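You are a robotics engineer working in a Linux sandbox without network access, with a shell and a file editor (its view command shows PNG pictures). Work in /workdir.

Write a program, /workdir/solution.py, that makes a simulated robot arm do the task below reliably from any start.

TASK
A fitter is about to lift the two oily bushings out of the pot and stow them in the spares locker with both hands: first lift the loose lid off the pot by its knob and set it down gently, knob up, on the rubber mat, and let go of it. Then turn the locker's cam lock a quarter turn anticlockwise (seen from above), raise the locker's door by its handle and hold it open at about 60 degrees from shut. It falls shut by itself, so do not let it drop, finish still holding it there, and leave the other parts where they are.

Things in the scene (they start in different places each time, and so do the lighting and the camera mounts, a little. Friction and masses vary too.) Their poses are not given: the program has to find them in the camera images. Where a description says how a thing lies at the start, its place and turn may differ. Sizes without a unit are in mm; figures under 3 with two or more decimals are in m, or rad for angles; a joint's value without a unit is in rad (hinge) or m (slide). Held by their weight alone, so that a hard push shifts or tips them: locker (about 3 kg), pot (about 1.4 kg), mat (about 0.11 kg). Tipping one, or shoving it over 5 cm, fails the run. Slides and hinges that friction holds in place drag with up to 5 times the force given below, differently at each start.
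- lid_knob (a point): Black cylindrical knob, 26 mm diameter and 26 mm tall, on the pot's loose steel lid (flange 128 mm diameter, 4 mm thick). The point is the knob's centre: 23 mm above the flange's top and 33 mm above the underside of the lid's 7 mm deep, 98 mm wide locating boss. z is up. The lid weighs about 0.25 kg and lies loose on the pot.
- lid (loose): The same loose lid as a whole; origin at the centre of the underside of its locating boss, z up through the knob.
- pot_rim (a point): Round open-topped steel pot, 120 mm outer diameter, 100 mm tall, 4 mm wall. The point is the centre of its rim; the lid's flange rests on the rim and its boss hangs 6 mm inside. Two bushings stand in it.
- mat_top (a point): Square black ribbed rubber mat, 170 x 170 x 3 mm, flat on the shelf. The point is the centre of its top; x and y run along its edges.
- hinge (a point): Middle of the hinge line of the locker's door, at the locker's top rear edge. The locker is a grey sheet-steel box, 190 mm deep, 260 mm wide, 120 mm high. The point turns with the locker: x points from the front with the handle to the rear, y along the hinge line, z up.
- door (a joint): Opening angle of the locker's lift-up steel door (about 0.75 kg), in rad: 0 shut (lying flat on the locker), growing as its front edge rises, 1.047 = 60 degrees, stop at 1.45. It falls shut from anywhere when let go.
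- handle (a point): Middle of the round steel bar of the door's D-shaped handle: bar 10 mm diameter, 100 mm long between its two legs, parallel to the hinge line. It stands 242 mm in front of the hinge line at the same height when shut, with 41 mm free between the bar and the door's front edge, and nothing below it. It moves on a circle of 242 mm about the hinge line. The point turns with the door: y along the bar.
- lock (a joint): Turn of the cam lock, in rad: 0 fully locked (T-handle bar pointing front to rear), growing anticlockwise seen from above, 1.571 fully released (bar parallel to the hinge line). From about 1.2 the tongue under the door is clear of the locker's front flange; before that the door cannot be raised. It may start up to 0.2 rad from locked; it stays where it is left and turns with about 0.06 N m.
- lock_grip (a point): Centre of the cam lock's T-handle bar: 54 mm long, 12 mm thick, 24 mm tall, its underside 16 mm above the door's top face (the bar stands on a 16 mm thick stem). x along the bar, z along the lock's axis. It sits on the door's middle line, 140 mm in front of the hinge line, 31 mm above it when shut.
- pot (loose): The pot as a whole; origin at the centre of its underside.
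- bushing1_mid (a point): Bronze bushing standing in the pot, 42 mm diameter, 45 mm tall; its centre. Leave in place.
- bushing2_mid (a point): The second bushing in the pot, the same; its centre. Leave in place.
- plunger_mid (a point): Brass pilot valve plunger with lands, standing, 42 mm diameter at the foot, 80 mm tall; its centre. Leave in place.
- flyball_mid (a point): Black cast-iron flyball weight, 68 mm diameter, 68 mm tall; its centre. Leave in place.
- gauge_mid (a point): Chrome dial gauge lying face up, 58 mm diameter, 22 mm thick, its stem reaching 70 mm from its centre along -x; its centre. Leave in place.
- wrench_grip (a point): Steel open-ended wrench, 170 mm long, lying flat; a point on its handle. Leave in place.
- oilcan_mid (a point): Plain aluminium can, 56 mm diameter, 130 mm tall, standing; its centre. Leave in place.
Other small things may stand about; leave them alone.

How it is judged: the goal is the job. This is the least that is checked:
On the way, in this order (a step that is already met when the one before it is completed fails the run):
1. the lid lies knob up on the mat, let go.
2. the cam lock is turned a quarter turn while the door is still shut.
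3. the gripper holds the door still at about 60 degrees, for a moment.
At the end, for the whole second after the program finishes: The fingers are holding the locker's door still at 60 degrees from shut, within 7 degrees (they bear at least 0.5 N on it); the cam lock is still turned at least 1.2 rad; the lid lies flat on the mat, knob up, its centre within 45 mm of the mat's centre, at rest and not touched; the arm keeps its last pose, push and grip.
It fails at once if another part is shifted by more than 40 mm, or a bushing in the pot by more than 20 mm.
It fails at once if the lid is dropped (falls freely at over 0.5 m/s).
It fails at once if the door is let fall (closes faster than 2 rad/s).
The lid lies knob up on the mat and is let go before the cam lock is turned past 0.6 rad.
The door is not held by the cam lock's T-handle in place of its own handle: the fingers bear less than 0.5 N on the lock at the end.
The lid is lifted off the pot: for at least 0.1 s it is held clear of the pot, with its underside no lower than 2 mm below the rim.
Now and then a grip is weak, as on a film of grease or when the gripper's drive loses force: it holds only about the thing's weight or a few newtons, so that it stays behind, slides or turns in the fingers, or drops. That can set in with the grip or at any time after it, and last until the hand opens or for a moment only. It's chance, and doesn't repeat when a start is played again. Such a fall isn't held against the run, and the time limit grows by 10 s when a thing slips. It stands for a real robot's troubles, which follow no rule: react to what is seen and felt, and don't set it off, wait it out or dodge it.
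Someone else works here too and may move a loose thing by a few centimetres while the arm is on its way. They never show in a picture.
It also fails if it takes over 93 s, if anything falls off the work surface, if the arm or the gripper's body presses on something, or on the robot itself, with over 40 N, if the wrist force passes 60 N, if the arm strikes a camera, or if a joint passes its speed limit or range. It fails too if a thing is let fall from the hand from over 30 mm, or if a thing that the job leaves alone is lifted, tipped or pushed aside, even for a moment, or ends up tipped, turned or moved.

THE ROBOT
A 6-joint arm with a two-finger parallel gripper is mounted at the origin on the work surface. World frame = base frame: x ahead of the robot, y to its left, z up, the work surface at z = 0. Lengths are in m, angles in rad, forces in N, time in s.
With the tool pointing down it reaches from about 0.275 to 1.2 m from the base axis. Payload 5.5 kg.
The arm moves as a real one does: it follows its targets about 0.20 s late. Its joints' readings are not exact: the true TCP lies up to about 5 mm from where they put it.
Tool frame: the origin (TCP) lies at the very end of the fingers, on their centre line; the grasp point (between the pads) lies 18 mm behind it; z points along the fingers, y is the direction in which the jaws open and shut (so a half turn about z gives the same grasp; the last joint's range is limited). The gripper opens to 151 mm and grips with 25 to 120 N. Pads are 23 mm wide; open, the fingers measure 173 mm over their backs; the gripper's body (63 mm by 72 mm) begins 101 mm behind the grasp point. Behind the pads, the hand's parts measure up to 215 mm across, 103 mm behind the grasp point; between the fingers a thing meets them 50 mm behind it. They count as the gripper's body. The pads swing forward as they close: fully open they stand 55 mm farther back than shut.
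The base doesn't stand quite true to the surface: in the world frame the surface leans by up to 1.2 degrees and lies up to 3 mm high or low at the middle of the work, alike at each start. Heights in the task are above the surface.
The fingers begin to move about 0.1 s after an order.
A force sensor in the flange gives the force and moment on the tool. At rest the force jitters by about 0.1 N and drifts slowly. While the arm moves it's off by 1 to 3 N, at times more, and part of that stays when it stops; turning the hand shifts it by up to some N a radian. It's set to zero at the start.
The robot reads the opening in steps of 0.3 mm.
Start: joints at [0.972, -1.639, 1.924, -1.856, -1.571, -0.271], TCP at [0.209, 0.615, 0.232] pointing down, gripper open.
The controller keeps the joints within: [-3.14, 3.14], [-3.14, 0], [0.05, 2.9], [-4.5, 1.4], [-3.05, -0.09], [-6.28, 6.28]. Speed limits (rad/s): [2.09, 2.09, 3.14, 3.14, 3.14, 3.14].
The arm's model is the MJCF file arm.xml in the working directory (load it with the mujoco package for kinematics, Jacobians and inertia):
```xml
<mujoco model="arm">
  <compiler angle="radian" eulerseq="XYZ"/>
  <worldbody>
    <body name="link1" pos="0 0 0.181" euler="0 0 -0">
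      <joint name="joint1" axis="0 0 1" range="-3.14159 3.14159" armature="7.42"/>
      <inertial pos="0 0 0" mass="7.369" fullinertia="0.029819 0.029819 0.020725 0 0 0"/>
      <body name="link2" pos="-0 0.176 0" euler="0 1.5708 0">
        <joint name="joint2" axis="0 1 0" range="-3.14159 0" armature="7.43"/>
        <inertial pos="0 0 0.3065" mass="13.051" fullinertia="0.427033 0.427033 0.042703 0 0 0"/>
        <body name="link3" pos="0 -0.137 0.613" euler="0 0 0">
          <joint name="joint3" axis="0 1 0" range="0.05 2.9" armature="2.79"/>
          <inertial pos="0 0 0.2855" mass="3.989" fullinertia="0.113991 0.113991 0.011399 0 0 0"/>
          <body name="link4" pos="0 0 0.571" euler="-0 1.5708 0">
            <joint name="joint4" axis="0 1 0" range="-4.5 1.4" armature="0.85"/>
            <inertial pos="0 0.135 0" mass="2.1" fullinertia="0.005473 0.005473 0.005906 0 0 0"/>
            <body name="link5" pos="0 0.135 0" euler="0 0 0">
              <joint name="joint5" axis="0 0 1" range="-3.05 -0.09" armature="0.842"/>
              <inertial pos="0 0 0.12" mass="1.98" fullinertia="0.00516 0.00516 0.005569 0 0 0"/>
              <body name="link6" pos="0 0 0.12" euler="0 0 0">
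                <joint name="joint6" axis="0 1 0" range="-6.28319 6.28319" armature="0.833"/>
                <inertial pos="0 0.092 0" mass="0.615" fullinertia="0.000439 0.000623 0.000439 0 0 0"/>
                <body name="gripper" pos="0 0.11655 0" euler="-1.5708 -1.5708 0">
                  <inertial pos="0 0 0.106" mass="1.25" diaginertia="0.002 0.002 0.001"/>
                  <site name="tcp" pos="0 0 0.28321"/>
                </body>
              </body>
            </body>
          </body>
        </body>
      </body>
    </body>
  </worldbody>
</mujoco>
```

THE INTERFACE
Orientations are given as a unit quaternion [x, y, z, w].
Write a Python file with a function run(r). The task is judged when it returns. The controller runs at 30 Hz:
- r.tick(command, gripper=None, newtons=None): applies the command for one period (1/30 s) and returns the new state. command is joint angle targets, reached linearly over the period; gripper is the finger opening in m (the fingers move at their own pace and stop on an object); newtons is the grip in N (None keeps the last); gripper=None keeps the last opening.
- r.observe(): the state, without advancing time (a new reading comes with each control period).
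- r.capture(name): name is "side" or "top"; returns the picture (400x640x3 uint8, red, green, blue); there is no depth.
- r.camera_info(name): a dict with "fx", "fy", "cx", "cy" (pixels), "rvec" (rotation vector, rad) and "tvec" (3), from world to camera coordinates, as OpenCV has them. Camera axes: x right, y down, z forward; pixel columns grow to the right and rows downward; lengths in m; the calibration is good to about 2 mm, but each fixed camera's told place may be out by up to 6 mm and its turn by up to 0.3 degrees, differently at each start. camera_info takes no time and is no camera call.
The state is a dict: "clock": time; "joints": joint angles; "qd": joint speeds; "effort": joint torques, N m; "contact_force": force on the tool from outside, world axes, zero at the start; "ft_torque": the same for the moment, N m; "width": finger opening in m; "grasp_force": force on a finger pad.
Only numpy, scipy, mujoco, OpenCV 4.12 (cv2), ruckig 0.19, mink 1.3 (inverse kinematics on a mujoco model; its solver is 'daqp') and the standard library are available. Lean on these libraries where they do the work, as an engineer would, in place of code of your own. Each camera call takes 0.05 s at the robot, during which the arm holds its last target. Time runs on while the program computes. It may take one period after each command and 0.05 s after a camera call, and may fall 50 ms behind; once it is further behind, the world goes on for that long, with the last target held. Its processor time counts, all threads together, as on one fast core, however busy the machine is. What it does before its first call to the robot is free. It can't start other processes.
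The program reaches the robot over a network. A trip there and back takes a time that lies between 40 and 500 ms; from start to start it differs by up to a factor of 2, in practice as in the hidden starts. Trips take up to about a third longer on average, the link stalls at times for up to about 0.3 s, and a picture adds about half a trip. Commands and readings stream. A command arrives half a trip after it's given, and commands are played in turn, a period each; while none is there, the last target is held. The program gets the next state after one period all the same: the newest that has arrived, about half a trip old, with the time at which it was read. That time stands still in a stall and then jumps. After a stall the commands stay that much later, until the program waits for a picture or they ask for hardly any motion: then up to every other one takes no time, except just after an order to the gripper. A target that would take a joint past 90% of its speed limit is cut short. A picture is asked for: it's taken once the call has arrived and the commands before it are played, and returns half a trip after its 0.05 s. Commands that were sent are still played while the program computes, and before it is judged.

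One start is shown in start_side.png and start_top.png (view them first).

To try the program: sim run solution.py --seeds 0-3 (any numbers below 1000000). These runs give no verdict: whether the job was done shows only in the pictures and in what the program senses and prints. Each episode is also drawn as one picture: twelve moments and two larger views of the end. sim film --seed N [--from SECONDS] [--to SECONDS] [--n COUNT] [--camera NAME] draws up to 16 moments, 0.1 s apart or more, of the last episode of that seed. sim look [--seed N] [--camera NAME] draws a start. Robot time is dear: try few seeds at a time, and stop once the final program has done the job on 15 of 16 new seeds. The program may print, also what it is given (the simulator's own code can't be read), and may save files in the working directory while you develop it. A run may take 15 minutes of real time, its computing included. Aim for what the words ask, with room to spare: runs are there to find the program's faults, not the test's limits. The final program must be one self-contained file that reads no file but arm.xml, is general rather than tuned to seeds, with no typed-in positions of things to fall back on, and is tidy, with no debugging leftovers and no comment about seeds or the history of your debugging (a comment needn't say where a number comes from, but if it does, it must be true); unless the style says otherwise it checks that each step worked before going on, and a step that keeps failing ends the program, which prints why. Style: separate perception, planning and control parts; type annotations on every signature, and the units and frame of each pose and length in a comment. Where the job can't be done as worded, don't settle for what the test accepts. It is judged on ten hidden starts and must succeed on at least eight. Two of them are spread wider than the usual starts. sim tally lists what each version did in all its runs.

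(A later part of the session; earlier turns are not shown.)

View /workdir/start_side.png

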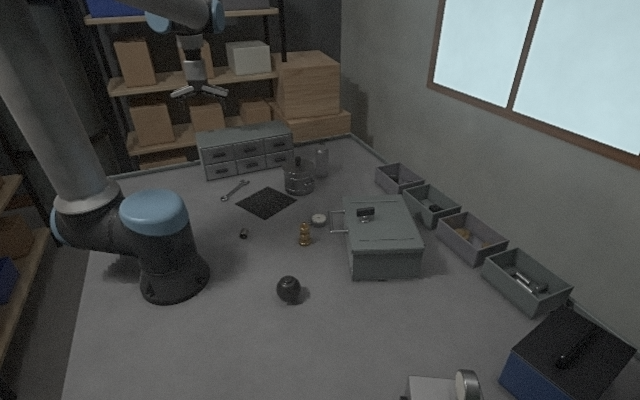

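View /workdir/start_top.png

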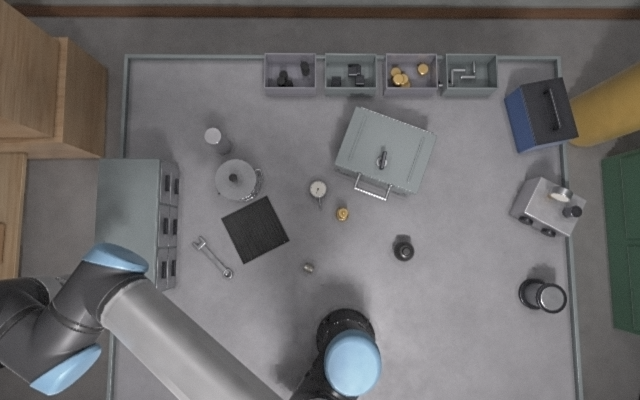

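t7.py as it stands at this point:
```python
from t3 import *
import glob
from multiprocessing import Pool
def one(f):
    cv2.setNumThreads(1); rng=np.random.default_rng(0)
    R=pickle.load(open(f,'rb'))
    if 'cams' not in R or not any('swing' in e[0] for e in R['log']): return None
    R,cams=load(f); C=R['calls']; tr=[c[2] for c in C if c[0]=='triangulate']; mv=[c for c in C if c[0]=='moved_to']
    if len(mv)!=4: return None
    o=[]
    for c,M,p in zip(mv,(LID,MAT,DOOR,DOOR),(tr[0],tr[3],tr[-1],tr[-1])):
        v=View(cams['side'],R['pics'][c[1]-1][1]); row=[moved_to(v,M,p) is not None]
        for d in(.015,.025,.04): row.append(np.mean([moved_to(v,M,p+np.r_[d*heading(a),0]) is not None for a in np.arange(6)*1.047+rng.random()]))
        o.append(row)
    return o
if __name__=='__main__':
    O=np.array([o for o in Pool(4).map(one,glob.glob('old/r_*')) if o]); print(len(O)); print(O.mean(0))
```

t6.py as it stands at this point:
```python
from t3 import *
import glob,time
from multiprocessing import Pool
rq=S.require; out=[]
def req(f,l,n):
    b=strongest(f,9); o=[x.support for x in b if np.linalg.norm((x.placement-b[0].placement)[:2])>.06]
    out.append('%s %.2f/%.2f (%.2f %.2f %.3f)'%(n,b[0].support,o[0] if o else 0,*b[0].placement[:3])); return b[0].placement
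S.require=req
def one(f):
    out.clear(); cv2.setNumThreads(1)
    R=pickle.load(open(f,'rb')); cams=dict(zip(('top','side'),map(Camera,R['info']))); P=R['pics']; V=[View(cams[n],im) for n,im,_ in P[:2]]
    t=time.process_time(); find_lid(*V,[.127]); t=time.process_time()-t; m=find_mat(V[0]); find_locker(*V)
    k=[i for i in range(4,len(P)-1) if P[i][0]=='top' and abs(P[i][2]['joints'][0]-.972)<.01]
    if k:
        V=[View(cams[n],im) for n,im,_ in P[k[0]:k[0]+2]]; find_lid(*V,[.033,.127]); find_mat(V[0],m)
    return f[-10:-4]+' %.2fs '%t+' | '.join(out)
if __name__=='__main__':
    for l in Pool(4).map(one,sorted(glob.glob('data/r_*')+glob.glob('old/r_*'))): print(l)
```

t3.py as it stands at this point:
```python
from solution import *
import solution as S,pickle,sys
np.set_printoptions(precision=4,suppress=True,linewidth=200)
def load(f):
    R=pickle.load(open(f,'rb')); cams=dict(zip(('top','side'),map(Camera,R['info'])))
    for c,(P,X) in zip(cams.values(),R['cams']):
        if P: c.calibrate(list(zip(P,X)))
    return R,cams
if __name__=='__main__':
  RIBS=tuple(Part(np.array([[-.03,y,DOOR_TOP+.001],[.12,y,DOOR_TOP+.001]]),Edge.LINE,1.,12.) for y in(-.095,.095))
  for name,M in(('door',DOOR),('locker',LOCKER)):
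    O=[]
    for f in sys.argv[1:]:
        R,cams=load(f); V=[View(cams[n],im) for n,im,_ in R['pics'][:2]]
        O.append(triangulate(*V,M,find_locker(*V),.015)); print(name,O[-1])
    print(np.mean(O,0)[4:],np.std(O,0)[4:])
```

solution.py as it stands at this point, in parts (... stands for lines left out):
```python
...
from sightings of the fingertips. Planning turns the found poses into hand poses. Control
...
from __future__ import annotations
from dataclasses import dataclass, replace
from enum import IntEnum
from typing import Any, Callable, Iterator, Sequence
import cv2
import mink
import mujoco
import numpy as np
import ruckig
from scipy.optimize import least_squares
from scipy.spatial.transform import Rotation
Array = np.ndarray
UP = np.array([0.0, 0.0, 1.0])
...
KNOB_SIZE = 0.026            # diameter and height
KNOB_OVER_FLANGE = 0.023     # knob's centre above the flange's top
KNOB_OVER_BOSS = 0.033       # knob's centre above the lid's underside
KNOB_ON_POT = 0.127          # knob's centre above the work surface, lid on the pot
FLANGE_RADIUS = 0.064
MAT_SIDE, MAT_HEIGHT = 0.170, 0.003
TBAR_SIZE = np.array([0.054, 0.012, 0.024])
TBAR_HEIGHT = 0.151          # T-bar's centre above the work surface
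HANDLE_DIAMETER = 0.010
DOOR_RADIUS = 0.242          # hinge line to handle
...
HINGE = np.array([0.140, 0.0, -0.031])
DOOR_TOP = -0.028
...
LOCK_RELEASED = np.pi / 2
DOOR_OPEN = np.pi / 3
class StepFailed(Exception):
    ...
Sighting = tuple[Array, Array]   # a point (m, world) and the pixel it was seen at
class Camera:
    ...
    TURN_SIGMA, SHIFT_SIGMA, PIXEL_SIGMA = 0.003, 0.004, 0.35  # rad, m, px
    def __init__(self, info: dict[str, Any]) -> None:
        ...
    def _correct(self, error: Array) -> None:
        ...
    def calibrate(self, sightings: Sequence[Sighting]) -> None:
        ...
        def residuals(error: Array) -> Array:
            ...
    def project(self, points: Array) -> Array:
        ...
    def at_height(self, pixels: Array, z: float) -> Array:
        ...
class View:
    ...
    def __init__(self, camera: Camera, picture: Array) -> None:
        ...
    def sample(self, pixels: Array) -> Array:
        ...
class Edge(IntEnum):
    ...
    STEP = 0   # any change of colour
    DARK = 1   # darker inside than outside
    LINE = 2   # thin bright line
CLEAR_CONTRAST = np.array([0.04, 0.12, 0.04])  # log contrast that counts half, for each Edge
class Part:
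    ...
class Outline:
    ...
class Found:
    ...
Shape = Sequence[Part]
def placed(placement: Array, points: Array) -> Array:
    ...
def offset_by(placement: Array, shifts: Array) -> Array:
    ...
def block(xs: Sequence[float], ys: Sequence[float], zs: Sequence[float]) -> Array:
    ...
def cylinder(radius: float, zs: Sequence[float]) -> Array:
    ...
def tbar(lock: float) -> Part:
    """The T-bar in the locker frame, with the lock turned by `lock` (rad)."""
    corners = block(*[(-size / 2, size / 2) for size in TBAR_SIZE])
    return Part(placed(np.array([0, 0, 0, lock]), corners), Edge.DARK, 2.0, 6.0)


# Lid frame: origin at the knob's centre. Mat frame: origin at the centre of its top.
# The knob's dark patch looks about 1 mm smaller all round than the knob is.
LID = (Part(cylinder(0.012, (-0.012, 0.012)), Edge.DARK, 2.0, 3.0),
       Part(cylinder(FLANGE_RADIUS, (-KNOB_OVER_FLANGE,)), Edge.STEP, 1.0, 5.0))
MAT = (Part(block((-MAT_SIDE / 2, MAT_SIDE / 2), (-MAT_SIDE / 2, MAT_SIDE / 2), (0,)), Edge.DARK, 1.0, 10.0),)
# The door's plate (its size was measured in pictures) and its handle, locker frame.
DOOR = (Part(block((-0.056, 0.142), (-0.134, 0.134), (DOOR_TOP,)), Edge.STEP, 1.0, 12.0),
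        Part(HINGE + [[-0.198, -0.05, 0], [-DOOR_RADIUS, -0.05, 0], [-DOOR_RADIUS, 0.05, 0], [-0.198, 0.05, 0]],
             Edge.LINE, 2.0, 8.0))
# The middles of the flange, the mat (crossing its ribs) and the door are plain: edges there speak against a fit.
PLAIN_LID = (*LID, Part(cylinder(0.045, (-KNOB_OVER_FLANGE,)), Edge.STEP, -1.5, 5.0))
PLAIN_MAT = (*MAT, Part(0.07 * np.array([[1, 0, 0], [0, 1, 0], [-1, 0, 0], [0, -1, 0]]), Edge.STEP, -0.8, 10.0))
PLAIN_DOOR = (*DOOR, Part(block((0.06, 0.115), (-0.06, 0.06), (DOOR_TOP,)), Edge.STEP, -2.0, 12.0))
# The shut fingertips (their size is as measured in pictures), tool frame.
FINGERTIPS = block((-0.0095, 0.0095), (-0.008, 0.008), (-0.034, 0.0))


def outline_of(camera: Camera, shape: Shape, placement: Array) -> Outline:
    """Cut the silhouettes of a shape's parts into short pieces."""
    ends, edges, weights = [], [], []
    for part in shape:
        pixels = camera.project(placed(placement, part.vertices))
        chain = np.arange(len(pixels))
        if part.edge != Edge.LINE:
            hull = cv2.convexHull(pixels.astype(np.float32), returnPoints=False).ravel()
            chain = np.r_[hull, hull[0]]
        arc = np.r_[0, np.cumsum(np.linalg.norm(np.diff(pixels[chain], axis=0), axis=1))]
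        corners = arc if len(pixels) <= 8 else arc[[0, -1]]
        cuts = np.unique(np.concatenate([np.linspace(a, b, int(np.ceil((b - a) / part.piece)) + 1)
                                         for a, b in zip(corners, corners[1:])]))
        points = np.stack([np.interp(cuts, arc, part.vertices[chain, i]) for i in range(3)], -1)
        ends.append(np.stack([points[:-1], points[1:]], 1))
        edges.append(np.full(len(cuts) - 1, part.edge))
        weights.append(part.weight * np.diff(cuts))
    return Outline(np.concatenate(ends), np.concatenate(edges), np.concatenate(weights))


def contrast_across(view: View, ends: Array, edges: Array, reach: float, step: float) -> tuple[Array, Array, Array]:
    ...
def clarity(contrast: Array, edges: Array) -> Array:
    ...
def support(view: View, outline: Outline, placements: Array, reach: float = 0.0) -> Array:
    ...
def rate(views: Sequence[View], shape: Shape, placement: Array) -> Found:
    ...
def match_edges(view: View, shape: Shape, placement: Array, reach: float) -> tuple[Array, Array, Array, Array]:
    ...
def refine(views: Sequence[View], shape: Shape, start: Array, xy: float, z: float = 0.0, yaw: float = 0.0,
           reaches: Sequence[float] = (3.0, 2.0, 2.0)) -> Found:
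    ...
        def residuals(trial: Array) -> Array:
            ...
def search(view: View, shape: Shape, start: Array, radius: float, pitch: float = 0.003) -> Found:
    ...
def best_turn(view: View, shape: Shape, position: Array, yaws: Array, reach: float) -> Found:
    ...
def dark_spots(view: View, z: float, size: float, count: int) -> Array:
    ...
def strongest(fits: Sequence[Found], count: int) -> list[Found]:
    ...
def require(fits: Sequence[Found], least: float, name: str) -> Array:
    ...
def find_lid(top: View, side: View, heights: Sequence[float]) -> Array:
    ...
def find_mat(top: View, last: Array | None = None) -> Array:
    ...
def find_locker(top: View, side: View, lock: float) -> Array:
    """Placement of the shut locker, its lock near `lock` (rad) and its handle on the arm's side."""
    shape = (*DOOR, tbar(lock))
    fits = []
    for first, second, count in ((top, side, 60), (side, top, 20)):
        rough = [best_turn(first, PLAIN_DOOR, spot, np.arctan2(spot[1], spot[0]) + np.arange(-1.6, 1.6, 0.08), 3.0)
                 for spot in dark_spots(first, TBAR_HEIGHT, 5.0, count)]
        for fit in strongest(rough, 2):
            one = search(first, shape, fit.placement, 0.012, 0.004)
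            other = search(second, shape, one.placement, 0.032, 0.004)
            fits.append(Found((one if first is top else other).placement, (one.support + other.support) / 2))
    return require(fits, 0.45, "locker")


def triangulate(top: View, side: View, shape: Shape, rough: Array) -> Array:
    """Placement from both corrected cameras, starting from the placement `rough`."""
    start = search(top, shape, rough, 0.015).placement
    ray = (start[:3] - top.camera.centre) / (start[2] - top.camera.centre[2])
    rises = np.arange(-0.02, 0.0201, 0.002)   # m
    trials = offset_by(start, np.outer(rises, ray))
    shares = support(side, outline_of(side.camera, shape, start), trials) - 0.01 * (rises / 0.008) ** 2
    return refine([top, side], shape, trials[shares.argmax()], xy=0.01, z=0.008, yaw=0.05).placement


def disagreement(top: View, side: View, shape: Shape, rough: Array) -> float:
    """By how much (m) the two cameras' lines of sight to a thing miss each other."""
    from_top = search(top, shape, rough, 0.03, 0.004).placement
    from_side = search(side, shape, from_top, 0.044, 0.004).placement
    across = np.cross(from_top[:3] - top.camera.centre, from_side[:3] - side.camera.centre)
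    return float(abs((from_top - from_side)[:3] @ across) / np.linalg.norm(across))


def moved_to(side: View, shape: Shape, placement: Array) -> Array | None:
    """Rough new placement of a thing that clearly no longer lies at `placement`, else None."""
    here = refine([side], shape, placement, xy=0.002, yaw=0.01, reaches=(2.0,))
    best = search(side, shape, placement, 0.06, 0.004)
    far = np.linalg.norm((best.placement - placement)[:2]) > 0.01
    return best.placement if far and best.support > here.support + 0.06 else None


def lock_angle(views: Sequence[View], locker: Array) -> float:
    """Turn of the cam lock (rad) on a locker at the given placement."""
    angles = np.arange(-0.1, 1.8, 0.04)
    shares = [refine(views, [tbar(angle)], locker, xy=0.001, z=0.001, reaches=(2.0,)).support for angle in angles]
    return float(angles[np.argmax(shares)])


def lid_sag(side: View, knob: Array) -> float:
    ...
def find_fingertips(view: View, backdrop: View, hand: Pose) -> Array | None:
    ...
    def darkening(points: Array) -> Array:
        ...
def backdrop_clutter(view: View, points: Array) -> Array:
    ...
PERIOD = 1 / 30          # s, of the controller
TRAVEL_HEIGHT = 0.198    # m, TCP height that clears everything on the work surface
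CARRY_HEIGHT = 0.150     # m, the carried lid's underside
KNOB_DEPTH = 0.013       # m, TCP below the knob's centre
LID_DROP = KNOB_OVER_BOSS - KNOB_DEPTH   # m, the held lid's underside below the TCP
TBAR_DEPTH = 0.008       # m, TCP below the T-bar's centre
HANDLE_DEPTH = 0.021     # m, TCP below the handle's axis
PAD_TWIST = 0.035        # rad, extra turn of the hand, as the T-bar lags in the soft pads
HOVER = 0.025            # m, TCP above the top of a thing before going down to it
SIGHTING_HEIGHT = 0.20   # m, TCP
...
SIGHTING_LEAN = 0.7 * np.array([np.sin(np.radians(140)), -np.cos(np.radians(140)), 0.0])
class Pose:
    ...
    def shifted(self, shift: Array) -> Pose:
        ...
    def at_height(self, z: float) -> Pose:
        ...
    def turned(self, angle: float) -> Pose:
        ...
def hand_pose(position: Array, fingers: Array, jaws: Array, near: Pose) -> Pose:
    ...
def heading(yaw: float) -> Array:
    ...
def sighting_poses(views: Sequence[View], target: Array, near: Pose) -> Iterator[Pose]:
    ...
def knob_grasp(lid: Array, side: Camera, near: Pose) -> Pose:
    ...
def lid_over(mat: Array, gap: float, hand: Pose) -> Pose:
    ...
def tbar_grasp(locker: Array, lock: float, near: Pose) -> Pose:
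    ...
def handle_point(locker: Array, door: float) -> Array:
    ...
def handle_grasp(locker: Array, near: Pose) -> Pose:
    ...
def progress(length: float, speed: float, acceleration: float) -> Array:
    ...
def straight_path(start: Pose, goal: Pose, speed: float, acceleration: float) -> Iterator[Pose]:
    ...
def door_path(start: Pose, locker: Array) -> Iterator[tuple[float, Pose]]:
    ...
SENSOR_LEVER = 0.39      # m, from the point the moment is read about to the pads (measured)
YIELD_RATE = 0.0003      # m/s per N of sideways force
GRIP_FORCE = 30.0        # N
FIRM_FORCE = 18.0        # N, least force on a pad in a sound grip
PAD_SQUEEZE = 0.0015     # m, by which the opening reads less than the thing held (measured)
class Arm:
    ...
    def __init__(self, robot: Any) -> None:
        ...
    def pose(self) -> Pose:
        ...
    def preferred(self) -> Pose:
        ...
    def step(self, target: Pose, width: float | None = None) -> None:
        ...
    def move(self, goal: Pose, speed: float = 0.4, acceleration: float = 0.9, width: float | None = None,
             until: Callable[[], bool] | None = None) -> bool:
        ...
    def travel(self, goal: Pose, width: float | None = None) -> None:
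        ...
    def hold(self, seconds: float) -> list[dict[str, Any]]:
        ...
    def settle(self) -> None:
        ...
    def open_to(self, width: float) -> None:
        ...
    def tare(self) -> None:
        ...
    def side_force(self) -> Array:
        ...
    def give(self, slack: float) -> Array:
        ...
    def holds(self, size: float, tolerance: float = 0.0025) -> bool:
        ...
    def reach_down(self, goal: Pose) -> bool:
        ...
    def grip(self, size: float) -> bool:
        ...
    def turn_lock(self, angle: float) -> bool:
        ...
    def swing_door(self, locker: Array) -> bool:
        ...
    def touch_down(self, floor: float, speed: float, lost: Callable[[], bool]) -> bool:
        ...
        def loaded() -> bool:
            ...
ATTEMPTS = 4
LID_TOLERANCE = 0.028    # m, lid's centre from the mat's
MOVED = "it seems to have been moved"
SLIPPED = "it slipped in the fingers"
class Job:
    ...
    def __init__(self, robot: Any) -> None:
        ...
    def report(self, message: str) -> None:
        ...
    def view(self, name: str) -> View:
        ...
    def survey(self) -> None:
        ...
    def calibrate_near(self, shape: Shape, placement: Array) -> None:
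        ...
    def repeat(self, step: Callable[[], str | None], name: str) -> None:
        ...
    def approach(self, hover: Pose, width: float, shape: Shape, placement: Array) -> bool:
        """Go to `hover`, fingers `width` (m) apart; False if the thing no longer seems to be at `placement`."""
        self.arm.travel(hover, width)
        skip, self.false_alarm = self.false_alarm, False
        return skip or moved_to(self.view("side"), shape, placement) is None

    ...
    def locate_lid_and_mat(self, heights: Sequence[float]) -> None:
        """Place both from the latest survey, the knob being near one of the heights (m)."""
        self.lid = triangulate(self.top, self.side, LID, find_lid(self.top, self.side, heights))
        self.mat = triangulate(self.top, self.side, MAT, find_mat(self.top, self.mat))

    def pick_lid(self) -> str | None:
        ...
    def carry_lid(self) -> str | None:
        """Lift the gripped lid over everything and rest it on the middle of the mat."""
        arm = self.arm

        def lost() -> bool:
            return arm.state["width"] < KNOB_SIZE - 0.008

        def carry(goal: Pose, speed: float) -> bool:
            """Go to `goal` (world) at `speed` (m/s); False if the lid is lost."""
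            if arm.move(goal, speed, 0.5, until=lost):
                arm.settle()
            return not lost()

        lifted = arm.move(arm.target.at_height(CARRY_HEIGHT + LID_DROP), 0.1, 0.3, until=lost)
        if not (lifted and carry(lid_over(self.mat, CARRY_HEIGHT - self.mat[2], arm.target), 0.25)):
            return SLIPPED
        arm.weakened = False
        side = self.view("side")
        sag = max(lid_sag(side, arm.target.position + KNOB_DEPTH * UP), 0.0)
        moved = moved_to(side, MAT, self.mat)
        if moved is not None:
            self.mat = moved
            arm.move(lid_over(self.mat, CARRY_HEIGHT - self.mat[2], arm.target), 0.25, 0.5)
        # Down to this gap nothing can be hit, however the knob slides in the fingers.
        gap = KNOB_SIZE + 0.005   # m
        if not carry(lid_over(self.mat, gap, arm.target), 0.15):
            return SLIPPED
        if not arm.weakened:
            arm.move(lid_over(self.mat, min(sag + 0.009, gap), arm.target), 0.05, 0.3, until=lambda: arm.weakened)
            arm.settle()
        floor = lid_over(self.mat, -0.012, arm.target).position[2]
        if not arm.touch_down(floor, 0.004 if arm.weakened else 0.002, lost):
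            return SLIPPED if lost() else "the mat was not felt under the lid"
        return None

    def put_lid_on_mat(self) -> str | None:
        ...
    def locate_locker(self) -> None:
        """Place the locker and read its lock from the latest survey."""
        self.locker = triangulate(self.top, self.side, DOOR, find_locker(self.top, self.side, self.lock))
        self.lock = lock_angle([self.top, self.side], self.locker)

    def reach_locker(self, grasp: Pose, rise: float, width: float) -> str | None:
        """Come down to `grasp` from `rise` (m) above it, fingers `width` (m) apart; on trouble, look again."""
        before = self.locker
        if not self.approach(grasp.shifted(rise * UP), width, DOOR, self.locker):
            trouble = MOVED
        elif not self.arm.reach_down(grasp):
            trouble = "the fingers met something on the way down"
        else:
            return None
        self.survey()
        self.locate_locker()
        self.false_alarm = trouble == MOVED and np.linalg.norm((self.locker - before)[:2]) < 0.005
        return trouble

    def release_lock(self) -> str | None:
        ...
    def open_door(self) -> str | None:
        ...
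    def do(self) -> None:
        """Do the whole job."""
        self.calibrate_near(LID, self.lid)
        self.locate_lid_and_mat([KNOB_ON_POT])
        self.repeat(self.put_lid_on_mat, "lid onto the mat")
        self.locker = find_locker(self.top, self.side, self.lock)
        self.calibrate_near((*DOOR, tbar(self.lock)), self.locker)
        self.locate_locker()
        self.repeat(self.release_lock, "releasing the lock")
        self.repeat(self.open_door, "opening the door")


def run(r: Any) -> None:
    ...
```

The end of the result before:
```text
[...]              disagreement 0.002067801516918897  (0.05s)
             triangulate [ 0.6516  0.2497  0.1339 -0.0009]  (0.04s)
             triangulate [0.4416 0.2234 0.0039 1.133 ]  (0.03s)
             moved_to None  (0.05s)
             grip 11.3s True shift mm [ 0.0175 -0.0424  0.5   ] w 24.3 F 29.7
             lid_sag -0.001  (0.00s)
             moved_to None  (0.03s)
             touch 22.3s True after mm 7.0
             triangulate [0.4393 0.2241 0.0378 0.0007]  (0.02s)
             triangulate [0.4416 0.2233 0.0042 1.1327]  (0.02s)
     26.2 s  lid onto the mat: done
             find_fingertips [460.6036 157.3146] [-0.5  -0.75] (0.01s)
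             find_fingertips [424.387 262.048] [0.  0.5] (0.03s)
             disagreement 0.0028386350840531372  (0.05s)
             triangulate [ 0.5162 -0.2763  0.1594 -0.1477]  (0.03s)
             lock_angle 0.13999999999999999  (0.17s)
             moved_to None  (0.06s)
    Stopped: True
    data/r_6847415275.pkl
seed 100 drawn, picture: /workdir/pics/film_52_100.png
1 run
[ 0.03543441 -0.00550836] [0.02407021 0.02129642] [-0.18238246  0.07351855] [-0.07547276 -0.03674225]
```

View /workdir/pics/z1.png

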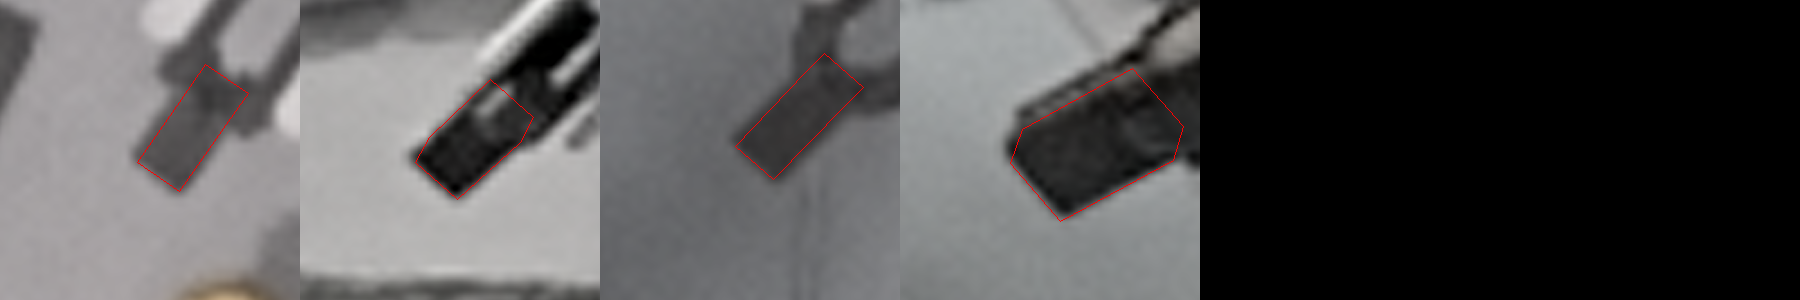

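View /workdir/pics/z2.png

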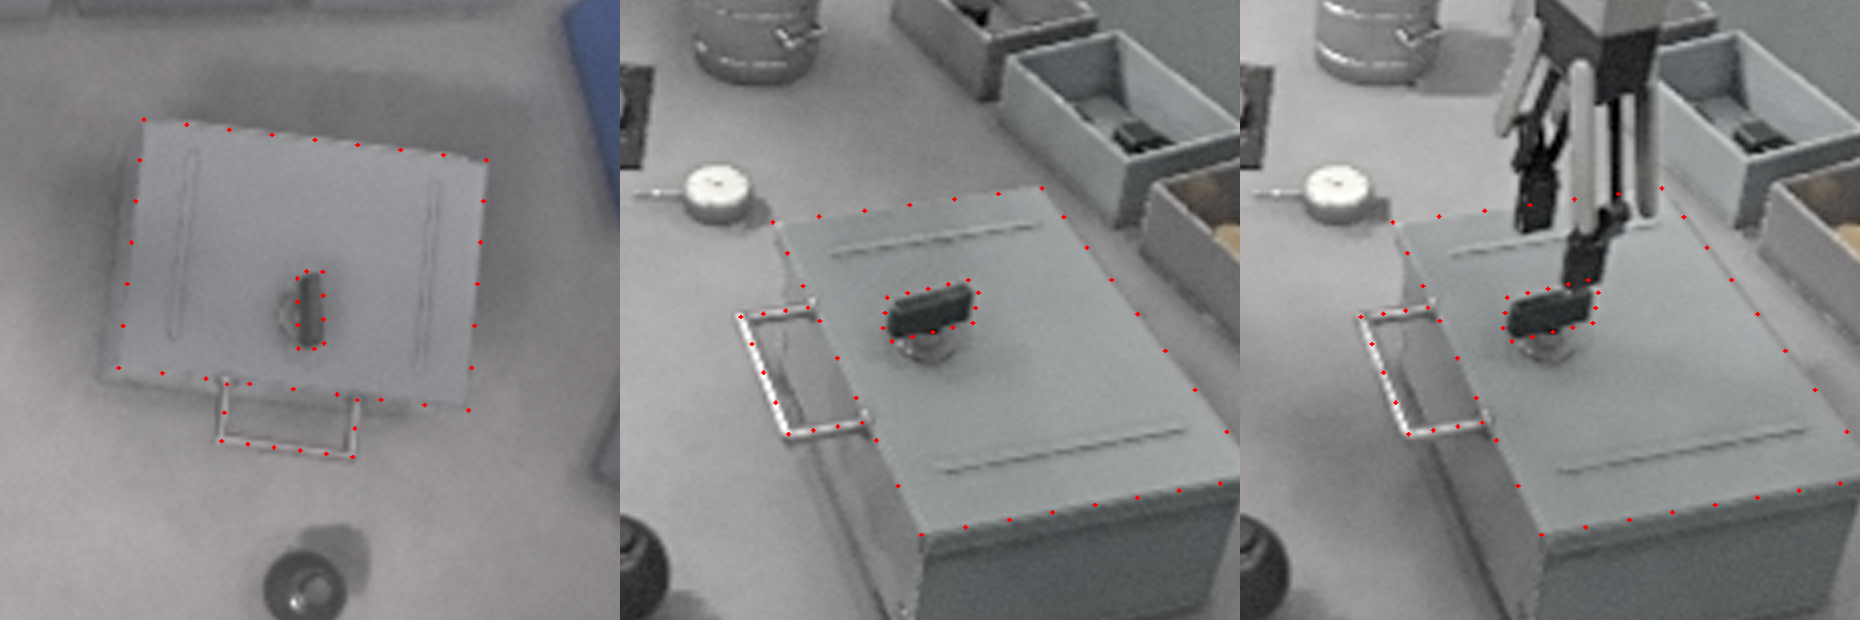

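```bash
cd /workdir; python - <<'E'
s=open('solution.py').read()
def rep(a,b):
    global s
    assert a in s,a
    s=s.replace(a,b)
def sec(a,b,new):
    global s
    i=s.index(a); j=s.index(b,i); s=s[:i]+new+s[j:]
sec("def moved_to","def lock_angle",'''def moved_to(now: View, earlier: View, shape: Shape, placement: Array) -> Array | None:
    """Rough new placement of a thing that has left `placement` since the earlier view, else None."""
    here = refine([earlier], shape, placement, xy=0.002, yaw=0.01, reaches=(2.0,)).placement
    there = search(now, shape, placement, 0.06, 0.004).placement
    # Other edges can fit well by chance, but then they do so in both pictures.
    gain, old_gain = (rate([view], shape, there).support - rate([view], shape, here).support for view in (now, earlier))
    far = np.linalg.norm((there - here)[:2]) > 0.01
    return there if far and gain > 0.0 and gain - old_gain > 0.2 else None


''')
rep('moved_to(self.view("side"), shape','moved_to(self.view("side"), self.side, shape');rep("moved_to(side, MAT","moved_to(side, self.side, MAT")
open('solution.py','w').write(s)
E
cat > t7.py <<'E'
from t3 import *
import glob
from multiprocessing import Pool
def one(f):
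    cv2.setNumThreads(1)
    R=pickle.load(open(f,'rb'))
    if 'cams' not in R or len(R['cams'][0][0])<2: return []
    R,cams=load(f); C=R['calls']; P=R['pics']; o=[]
    sv=[i for i,p in enumerate(P) if p[0]=='side' and P[i-1][0]=='top' and abs(p[2]['joints'][0]-.972)<.01]
    for n,c in enumerate(C):
        if c[0]!='moved_to': continue
        tr=[x[2] for x in C[:n] if x[0]=='triangulate']; k=max(i for i in sv if i<c[1]-1)
        if abs(tr[-1][2]-.158)<.012: M,p,nm=DOOR,tr[-1],'door'
        elif C[n-1][0]=='lid_sag': M,p,nm=MAT,tr[-1],'mat'
        else: M,p,nm=LID,tr[-2],'lid'
        now,e=View(cams['side'],P[c[1]-1][1]),View(cams['side'],P[k][1])
        here=refine([e],M,p,xy=.002,yaw=.01,reaches=(2.,)).placement; there=search(now,M,p,.06,.004).placement
        g=[rate([v],M,there).support-rate([v],M,here).support for v in(now,e)]; d=np.linalg.norm((there-here)[:2])
        o.append((nm,f[-10:-4],c[2] is not None,round(d*1e3),round(g[0],2),round(g[0]-g[1],2)))
    return o
if __name__=='__main__':
    O=sum(Pool(4).map(one,glob.glob('old/r_*')+glob.glob('data/r_*')),[]); print(len(O))
    for o in sorted(O):
        if o[3]>6 or o[2]: print(o)
E
OMP_NUM_THREADS=1 python t7.py; mv data/r_* old
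(cat solution.py devtail.py; cat <<'E'
_ap=Job.approach; N=[0]
def ap(s,h,w,sh,p):
    o=_ap(s,h,w,sh,p)
    if sh is DOOR: N[0]+=1
    return o and N[0]!=1
Job.approach=ap
E
) > dev.py; sim run dev.py --seeds 100 | tail -22
```

```text
103
('door', '014042', False, 8, -0.01, 0.23)
('lid', '215015', False, 9, 0.03, 0.01)
('lid', '223653', False, 14, 0.07, 0.06)
('mat', '014042', True, 16, 0.76, 1.45)
('mat', '230024', True, 24, 0.42, 0.92)
('mat', '444183', True, 35, 0.62, 1.27)
('mat', '525251', True, 28, 0.78, 1.63)
('mat', '526273', True, 23, 0.52, 1.03)
('mat', '553300', True, 26, 0.83, 1.64)
('mat', '761384', True, 31, 0.23, 0.35)
             disagreement 0.0034842992322493276  (0.07s)
             triangulate [ 0.5201 -0.2806  0.1484 -0.1471]  (0.04s)
             lock_angle 0.13999999999999999  (0.25s)
             moved_to None  (0.07s)
             triangulate [ 0.5202 -0.2806  0.1483 -0.1473]  (0.04s)
             lock_angle 0.13999999999999999  (0.26s)
     40.4 s  releasing the lock: it seems to have been moved
             grip 50.2s True shift mm [0.2866 0.9794 0.5   ] w 12.0 F 30.5
             lock_angle 1.3399999999999999  (0.13s)
     55.7 s  releasing the lock: the T-bar stayed behind, at 1.34 rad
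             moved_to None  (0.06s)
             grip 63.2s True shift mm [-1.3732  0.8382  0.5   ] w 12.6 F 30.5
             lock_angle 1.42  (0.20s)
     66.7 s  releasing the lock: the T-bar stayed behind, at 1.42 rad
             moved_to None  (0.08s)
             grip 73.4s True shift mm [-0.4417 -0.0437  0.5   ] w 12.6 F 30.2
             lock_angle 1.46  (0.20s)
     76.8 s  releasing the lock: the T-bar stayed behind, at 1.46 rad
    Stopped: releasing the lock failed 4 times; the last time, the T-bar stayed behind, at 1.46 rad
    data/r_6998449262.pkl
seed 100 drawn, picture: /workdir/pics/film_53_100.png
1 run
```

```bash
cd /workdir; cat > t8.py <<'E'
from t3 import *
import glob
from multiprocessing import Pool
SK=lambda d,w:Part(block((-0.056, 0.142), (-0.134, 0.134), (DOOR_TOP-d,DOOR_TOP)), Edge.STEP, w, 12.0)
H=lambda p,w:replace(p,weight=w)
VAR={'door':DOOR,'+bar':(*DOOR,tbar(.1)),'skirt15+bar':(H(DOOR[0],.5),SK(.015,.5),DOOR[1],tbar(.1)),'skirt12+bar':(H(DOOR[0],.5),SK(.012,.5),DOOR[1],tbar(.1)),'skirt15+bar3':(H(DOOR[0],.6),SK(.015,.4),DOOR[1],H(tbar(.1),3.)),'handle+bar':(DOOR[1],tbar(.1))}
def one(f):
    cv2.setNumThreads(1)
    R=pickle.load(open(f,'rb'))
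    if 'cams' not in R or len(R['cams'][0][0])<2: return []
    R,cams=load(f); P=R['pics']; o=[]
    sv=[i for i,p in enumerate(P) if p[0]=='side' and P[i-1][0]=='top' and abs(p[2]['joints'][0]-.972)<.01]
    for k in sv:
        V=[View(cams[n],im) for n,im,_ in P[k-1:k+1]]; r=R['locker'].copy(); r[2]=.151; r=search(V[0],VAR['+bar'],r,.012).placement
        o.append([triangulate(*V,M,r) for M in VAR.values()])
    return o
if __name__=='__main__':
    F=sorted(glob.glob('old/r_*')+glob.glob('data/r_*')); G=Pool(4).map(one,F); O=np.array(sum(G,[])); print(O.shape)
    med=np.median(O[:,1:],1)
    for i,n in enumerate(VAR):
        A=np.c_[O[:,i,:2],np.ones(len(O))]; c=np.linalg.lstsq(A,O[:,i,2],rcond=None)[0]; res=O[:,i,2]-A@c
        print('%-14s z %.4f sd %.4f min %.4f max %.4f'%(n,O[:,i,2].mean(),res.std(),O[:,i,2].min(),O[:,i,2].max()),'dev max',np.abs(O[:,i]-med).max(0))
E
OMP_NUM_THREADS=1 python t8.py
```

```text
(55, 6, 4)
door           z 0.1577 sd 0.0024 min 0.1482 max 0.1615 dev max [0.0042 0.0039 0.0108 0.0064]
+bar           z 0.1583 sd 0.0009 min 0.1559 max 0.1612 dev max [0.0011 0.0004 0.0011 0.0062]
skirt15+bar    z 0.1585 sd 0.0008 min 0.1564 max 0.1610 dev max [0.0003 0.0002 0.0003 0.0024]
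skirt12+bar    z 0.1585 sd 0.0008 min 0.1565 max 0.1610 dev max [0.0005 0.0002 0.0003 0.002 ]
skirt15+bar3   z 0.1584 sd 0.0008 min 0.1562 max 0.1609 dev max [0.0002 0.0002 0.0003 0.0034]
handle+bar     z 0.1591 sd 0.0007 min 0.1570 max 0.1612 dev max [0.0014 0.0013 0.0017 0.0255]
```

```bash
cd /workdir; python - <<'E'
s=open('solution.py').read()
def rep(a,b):
    global s
    assert a in s,a
    s=s.replace(a,b)
def sec(a,b,new):
    global s
    i=s.index(a); j=s.index(b,i); s=s[:i]+new+s[j:]
sec("# The door's plate (its","# The middles",'''# The door's top face, the door with its skirt (sizes as measured in pictures) and its handle, locker frame.
PLATE = Part(block((-0.056, 0.142), (-0.134, 0.134), (DOOR_TOP,)), Edge.STEP, 1.0, 12.0)
SKIRT = Part(block((-0.056, 0.142), (-0.134, 0.134), (DOOR_TOP - 0.015, DOOR_TOP)), Edge.STEP, 0.5, 12.0)
HANDLE = Part(HINGE + [[-0.198, -0.05, 0], [-DOOR_RADIUS, -0.05, 0], [-DOOR_RADIUS, 0.05, 0], [-0.198, 0.05, 0]],
              Edge.LINE, 2.0, 8.0)
''')
rep("PLAIN_DOOR = (*DOOR,","PLAIN_DOOR = (PLATE, HANDLE,")
rep('''def outline_of(''','''def locker_shape(lock: float) -> Shape:
    """The shut door in the locker frame, with the lock turned by `lock` (rad)."""
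    return replace(PLATE, weight=0.5), SKIRT, HANDLE, tbar(lock)


def outline_of(''')
rep("(*DOOR, tbar(lock))","locker_shape(lock)");rep("(*DOOR, tbar(self.lock))","locker_shape(self.lock)")
rep('''        self.locker = triangulate(self.top, self.side, DOOR, find_locker(self.top, self.side, self.lock))
''','''        rough = find_locker(self.top, self.side, self.lock)
        self.locker = triangulate(self.top, self.side, locker_shape(self.lock), rough)
''')
rep("width, DOOR, self.locker","width, locker_shape(self.lock), self.locker")
open('solution.py','w').write(s)
E
grep -n "DOOR\b" solution.py; sed -i 's/^import solution as S,pickle,sys/import solution as S,pickle,sys\nDOOR=(PLATE,HANDLE)/' t3.py; sed -i 's/^T=\[\]/T=[];DOOR=(PLATE,HANDLE)/' chk.py
cat > t9.py <<'E'
from t3 import *
import glob
from multiprocessing import Pool
POT=Part(cylinder(.06,(-.127,-.027)),Edge.STEP,.5,6.)
def one(f):
    cv2.setNumThreads(1)
    R=pickle.load(open(f,'rb'))
    if 'cams' not in R or len(R['cams'][0][0])<2: return []
    R,cams=load(f); P=R['pics']
    for c,(p,x) in zip(cams.values(),R['cams']): c.calibrate([(p[0],x[0])])
    V=[View(cams[n],im) for n,im,_ in P[:2]]; l=find_lid(*V,[.127]); m=find_mat(V[0])
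    return [[triangulate(*V,LID,l),triangulate(*V,(replace(LID[0],weight=4.),LID[1]),l),triangulate(*V,(*LID,POT),l),triangulate(*V,MAT,m)]]
if __name__=='__main__':
    F=sorted(glob.glob('old/r_*')+glob.glob('data/r_*')); O=np.array(sum(Pool(4).map(one,F),[])); print(O.shape)
    for i,n in enumerate(('lid','knob4','pot','mat')):
        A=np.c_[O[:,i,:2],np.ones(len(O))]; c=np.linalg.lstsq(A,O[:,i,2],rcond=None)[0]; res=O[:,i,2]-A@c
        print(n,c,'at(.5,.25) %.4f sd %.4f'%(c@[.5,.25,1],res.std()),np.sort(res)[[0,1,2,-3,-2,-1]])
E
OMP_NUM_THREADS=1 python t9.py; OMP_NUM_THREADS=1 python t6.py | grep -o 'locker [0-9./]*' | sort | sed -n '1,6p'; OMP_NUM_THREADS=1 python t6.py | grep -o 'locker [0-9./]*' | sort -t/ -k2 | tail -3
```

```text
194:PLAIN_DOOR = (PLATE, HANDLE, Part(block((0.06, 0.115), (-0.06, 0.06), (DOOR_TOP,)), Edge.STEP, -2.0, 12.0))
368:        rough = [best_turn(first, PLAIN_DOOR, spot, np.arctan2(spot[1], spot[0]) + np.arange(-1.6, 1.6, 0.08), 3.0)
(25, 4, 4)
lid [0.0235 0.0141 0.1167] at(.5,.25) 0.1320 sd 0.0023 [-0.0053 -0.0042 -0.0016  0.0024  0.0028  0.0061]
knob4 [0.0233 0.0046 0.1187] at(.5,.25) 0.1315 sd 0.0025 [-0.0051 -0.0047 -0.0037  0.0028  0.0037  0.0062]
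pot [0.0262 0.0111 0.1159] at(.5,.25) 0.1318 sd 0.0020 [-0.0042 -0.003  -0.0024  0.0022  0.0026  0.006 ]
mat [ 0.0177 -0.0044 -0.002 ] at(.5,.25) 0.0057 sd 0.0015 [-0.0038 -0.0019 -0.0017  0.002   0.0021  0.0027]
multiprocessing.pool.RemoteTraceback: 
"""
Traceback (most recent call last):
  File "/workdir/t6.py", line 12, in one
    t=time.process_time(); find_lid(*V,[.127]); t=time.process_time()-t; m=find_mat(V[0]); find_locker(*V)
                                                                                           ~~~~~~~~~~~^^^^
TypeError: find_locker() missing 1 required positional argument: 'lock'
"""

The above exception was the direct cause of the following exception:

Traceback (most recent call last):
  File "/workdir/t6.py", line 18, in <module>
    for l in Pool(4).map(one,sorted(glob.glob('data/r_*')+glob.glob('old/r_*'))): print(l)
             ~~~~~~~~~~~^^^^^^^^^^^^^^^^^^^^^^^^^^^^^^^^^^^^^^^^^^^^^^^^^^^^^^^^
TypeError: find_locker() missing 1 required positional argument: 'lock'
multiprocessing.pool.RemoteTraceback: 
"""
Traceback (most recent call last):
  File "/workdir/t6.py", line 12, in one
    t=time.process_time(); find_lid(*V,[.127]); t=time.process_time()-t; m=find_mat(V[0]); find_locker(*V)
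                                                                                           ~~~~~~~~~~~^^^^
TypeError: find_locker() missing 1 required positional argument: 'lock'
"""

The above exception was the direct cause of the following exception:

Traceback (most recent call last):
  File "/workdir/t6.py", line 18, in <module>
    for l in Pool(4).map(one,sorted(glob.glob('data/r_*')+glob.glob('old/r_*'))): print(l)
             ~~~~~~~~~~~^^^^^^^^^^^^^^^^^^^^^^^^^^^^^^^^^^^^^^^^^^^^^^^^^^^^^^^^
TypeError: find_locker() missing 1 required positional argument: 'lock'
```

```bash
cd /workdir; sed -i 's/find_locker(\*V)/find_locker(*V,.1)/' t6.py; OMP_NUM_THREADS=1 python t6.py | grep -o 'locker [0-9./]*' > /tmp/l; sort /tmp/l | head -4; sort -t/ -k2 /tmp/l | tail -3; awk 'length>120' solution.py; md5sum solution.py; sim run solution.py --seeds 100; sim run solution.py --seeds 200-207
```

```text
locker 0.54/0.38
locker 0.64/0.36
locker 0.67/0.33
locker 0.70/0.25
locker 0.74/0.40
locker 0.74/0.40
locker 0.75/0.43
bf85c2c09fd6f03f43b925d0ee2c3ae7  solution.py
seed 100: ran (61.41 s, 1.8 s of it while the program computed)
  peaks (forces smoothed over 0.04 s; joint_speed as a share of its limit): {'wrist_N': 12.73, 'joint_speed': 0.73}
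  printed:
     26.0 s  lid onto the mat: done
     45.2 s  releasing the lock: done
     59.9 s  opening the door: done
seed 100 drawn, picture: /workdir/pics/film_54_100.png
1 run
seed 200: ran (60.27 s, 1.96 s of it while the program computed)
  peaks (forces smoothed over 0.04 s; joint_speed as a share of its limit): {'wrist_N': 6.31, 'joint_speed': 0.74}
  printed:
     25.6 s  lid onto the mat: done
     44.2 s  releasing the lock: done
     58.8 s  opening the door: done
seed 201: ran (58.58 s, 1.94 s of it while the program computed)
  peaks (forces smoothed over 0.04 s; joint_speed as a share of its limit): {'wrist_N': 10.89, 'joint_speed': 0.71}
  printed:
     24.1 s  lid onto the mat: done
     42.6 s  releasing the lock: done
     57.1 s  opening the door: done
seed 202: ran (62.14 s, 1.88 s of it while the program computed)
  peaks (forces smoothed over 0.04 s; joint_speed as a share of its limit): {'wrist_N': 12.48, 'joint_speed': 0.67}
  printed:
     27.3 s  lid onto the mat: done
     46.0 s  releasing the lock: done
     60.7 s  opening the door: done
seed 203: ran (62.23 s, 1.92 s of it while the program computed)
  peaks (forces smoothed over 0.04 s; joint_speed as a share of its limit): {'wrist_N': 10.17, 'joint_speed': 0.64}; upsets: ['mat was moved 23 mm at 13.7 s']
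  printed:
     27.7 s  lid onto the mat: done
     46.0 s  releasing the lock: done
     60.8 s  opening the door: done
seed 204: ran (62.18 s, 2.16 s of it while the program computed)
  peaks (forces smoothed over 0.04 s; joint_speed as a share of its limit): {'wrist_N': 10.66, 'joint_speed': 0.66}
  printed:
     27.1 s  lid onto the mat: done
     46.0 s  releasing the lock: done
     60.7 s  opening the door: done
seed 205: ran (64.33 s, 2.18 s of it while the program computed)
  peaks (forces smoothed over 0.04 s; joint_speed as a share of its limit): {'wrist_N': 13.44, 'joint_speed': 0.6}; upsets: ['mat was moved 21 mm at 1.9 s']
  printed:
     28.3 s  lid onto the mat: done
     47.0 s  releasing the lock: done
     62.9 s  opening the door: done
seed 206: ran (58.31 s, 1.85 s of it while the program computed)
  peaks (forces smoothed over 0.04 s; joint_speed as a share of its limit): {'wrist_N': 7.79, 'joint_speed': 0.55}; upsets: ['mat was moved 22 mm at 12.2 s']
  printed:
     24.5 s  lid onto the mat: done
     42.3 s  releasing the lock: done
     56.9 s  opening the door: done
seed 207: ran (61.92 s, 2.02 s of it while the program computed)
  peaks (forces smoothed over 0.04 s; joint_speed as a share of its limit): {'wrist_N': 7.96, 'joint_speed': 0.64}; upsets: ['mat was moved 16 mm at 2.5 s']
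  printed:
     27.5 s  lid onto the mat: done
     46.0 s  releasing the lock: done
     60.5 s  opening the door: done
seed 200 drawn, picture: /workdir/pics/film_62_200.png
seed 201 drawn, picture: /workdir/pics/film_62_201.png
seed 202 drawn, picture: /workdir/pics/film_62_202.png
seed 203 drawn, picture: /workdir/pics/film_62_203.png
seed 204 drawn, picture: /workdir/pics/film_62_204.png
seed 205 drawn, picture: /workdir/pics/film_62_205.png
seed 206 drawn, picture: /workdir/pics/film_62_206.png
seed 207 drawn, picture: /workdir/pics/film_62_207.png
8 run
```

```bash
cd /workdir; sim run solution.py --seeds 208-215; python - <<'E'
import cv2,glob,numpy as np
for k,r in enumerate((range(200,208),range(208,216))):
    T=[]
    for s in r:
        im=cv2.imread(sorted(glob.glob(f'pics/film_*_{s}.png'))[-1])[675:]
        t=np.hstack([im[40:330,100:560],im[110:400,760:1200]]); cv2.putText(t,str(s),(5,20),0,.7,(0,255,255),2); T.append(t)
    cv2.imwrite(f'pics/end{k}.png',np.vstack([np.hstack(T[i:i+2]) for i in range(0,8,2)]))
E
```

View /workdir/pics/end0.png

View /workdir/pics/end1.png

```text
seed 208: stopped at 18.06 s: the force at the wrist passed 60 N (18.06 s, 0.47 s of it while the program computed)
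  peaks (forces smoothed over 0.04 s; joint_speed as a share of its limit): {'wrist_N': 62.0, 'joint_speed': 0.38}
seed 209: ran (60.17 s, 1.89 s of it while the program computed)
  peaks (forces smoothed over 0.04 s; joint_speed as a share of its limit): {'wrist_N': 11.01, 'joint_speed': 0.7}
  printed:
     25.6 s  lid onto the mat: done
     43.9 s  releasing the lock: done
     58.7 s  opening the door: done
seed 210: ran (62.49 s, 1.96 s of it while the program computed)
  peaks (forces smoothed over 0.04 s; joint_speed as a share of its limit): {'wrist_N': 10.96, 'joint_speed': 0.71}; upsets: ['mat was moved 23 mm at 2.9 s']
  printed:
     27.2 s  lid onto the mat: done
     46.5 s  releasing the lock: done
     61.0 s  opening the door: done
seed 211: ran (60.95 s, 2.02 s of it while the program computed)
  peaks (forces smoothed over 0.04 s; joint_speed as a share of its limit): {'wrist_N': 7.49, 'joint_speed': 0.74}; upsets: ['mat was moved 22 mm at 12.8 s']
  printed:
     26.3 s  lid onto the mat: done
     45.0 s  releasing the lock: done
     59.5 s  opening the door: done
seed 212: ran (63.77 s, 1.88 s of it while the program computed)
  peaks (forces smoothed over 0.04 s; joint_speed as a share of its limit): {'wrist_N': 9.83, 'joint_speed': 0.67}
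  printed:
     28.4 s  lid onto the mat: done
     46.5 s  releasing the lock: done
     62.3 s  opening the door: done
seed 213: ran (63.18 s, 1.82 s of it while the program computed)
  peaks (forces smoothed over 0.04 s; joint_speed as a share of its limit): {'wrist_N': 13.94, 'joint_speed': 0.69}
  printed:
     27.2 s  lid onto the mat: done
     46.0 s  releasing the lock: done
     61.7 s  opening the door: done
seed 214: ran (1.91 s, 0.14 s of it while the program computed)
  peaks (forces smoothed over 0.04 s; joint_speed as a share of its limit): {'wrist_N': 0.04, 'joint_speed': 0.0}
  printed:
    Stopped: the mat is not to be seen
seed 215: ran (1.85 s, 0.13 s of it while the program computed)
  peaks (forces smoothed over 0.04 s; joint_speed as a share of its limit): {'wrist_N': 0.04, 'joint_speed': 0.0}
  printed:
    Stopped: the mat is not to be seen
seed 208 drawn, picture: /workdir/pics/film_70_208.png
seed 209 drawn, picture: /workdir/pics/film_70_209.png
seed 210 drawn, picture: /workdir/pics/film_70_210.png
seed 211 drawn, picture: /workdir/pics/film_70_211.png
seed 212 drawn, picture: /workdir/pics/film_70_212.png
seed 213 drawn, picture: /workdir/pics/film_70_213.png
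8 run
Traceback (most recent call last):
  File "<stdin>", line 5, in <module>
IndexError: list index out of range
```

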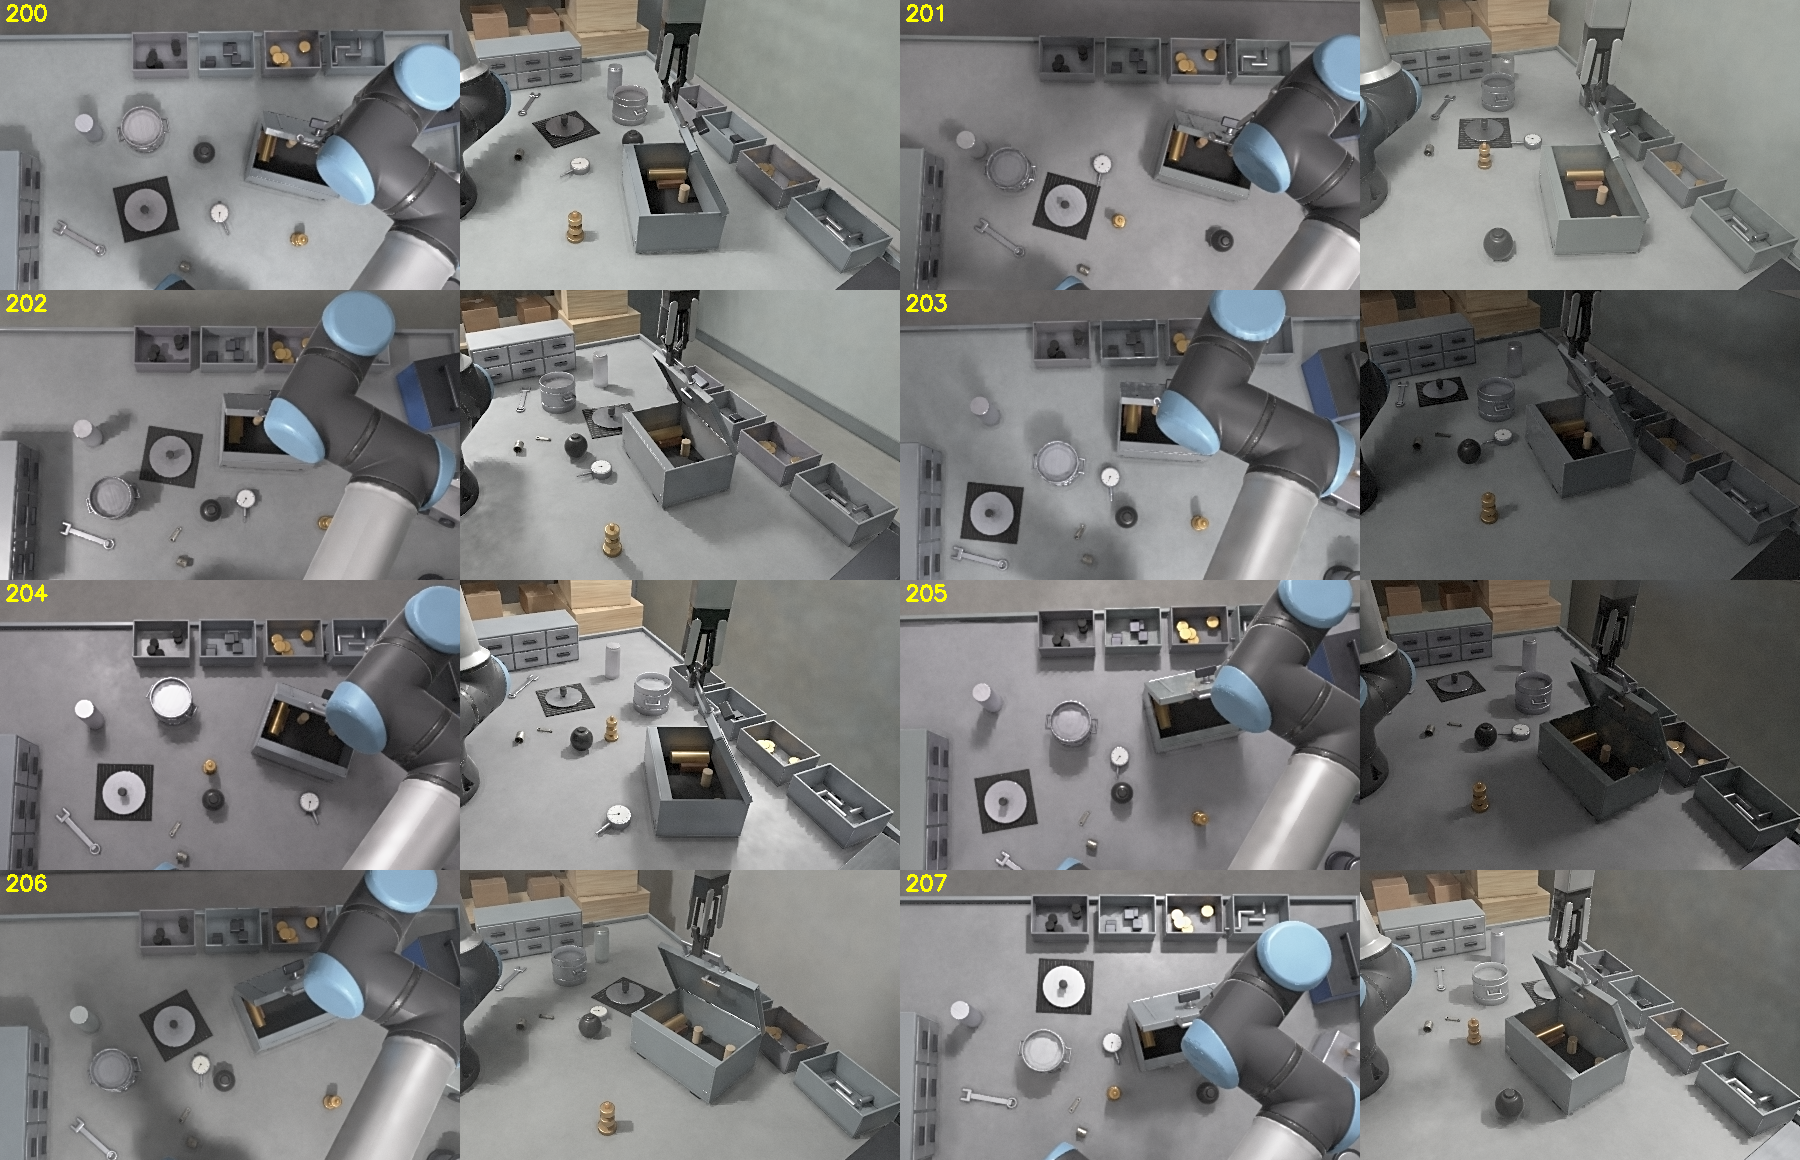

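```text
The path /workdir/pics/end1.png does not exist. Please provide a valid path.
```

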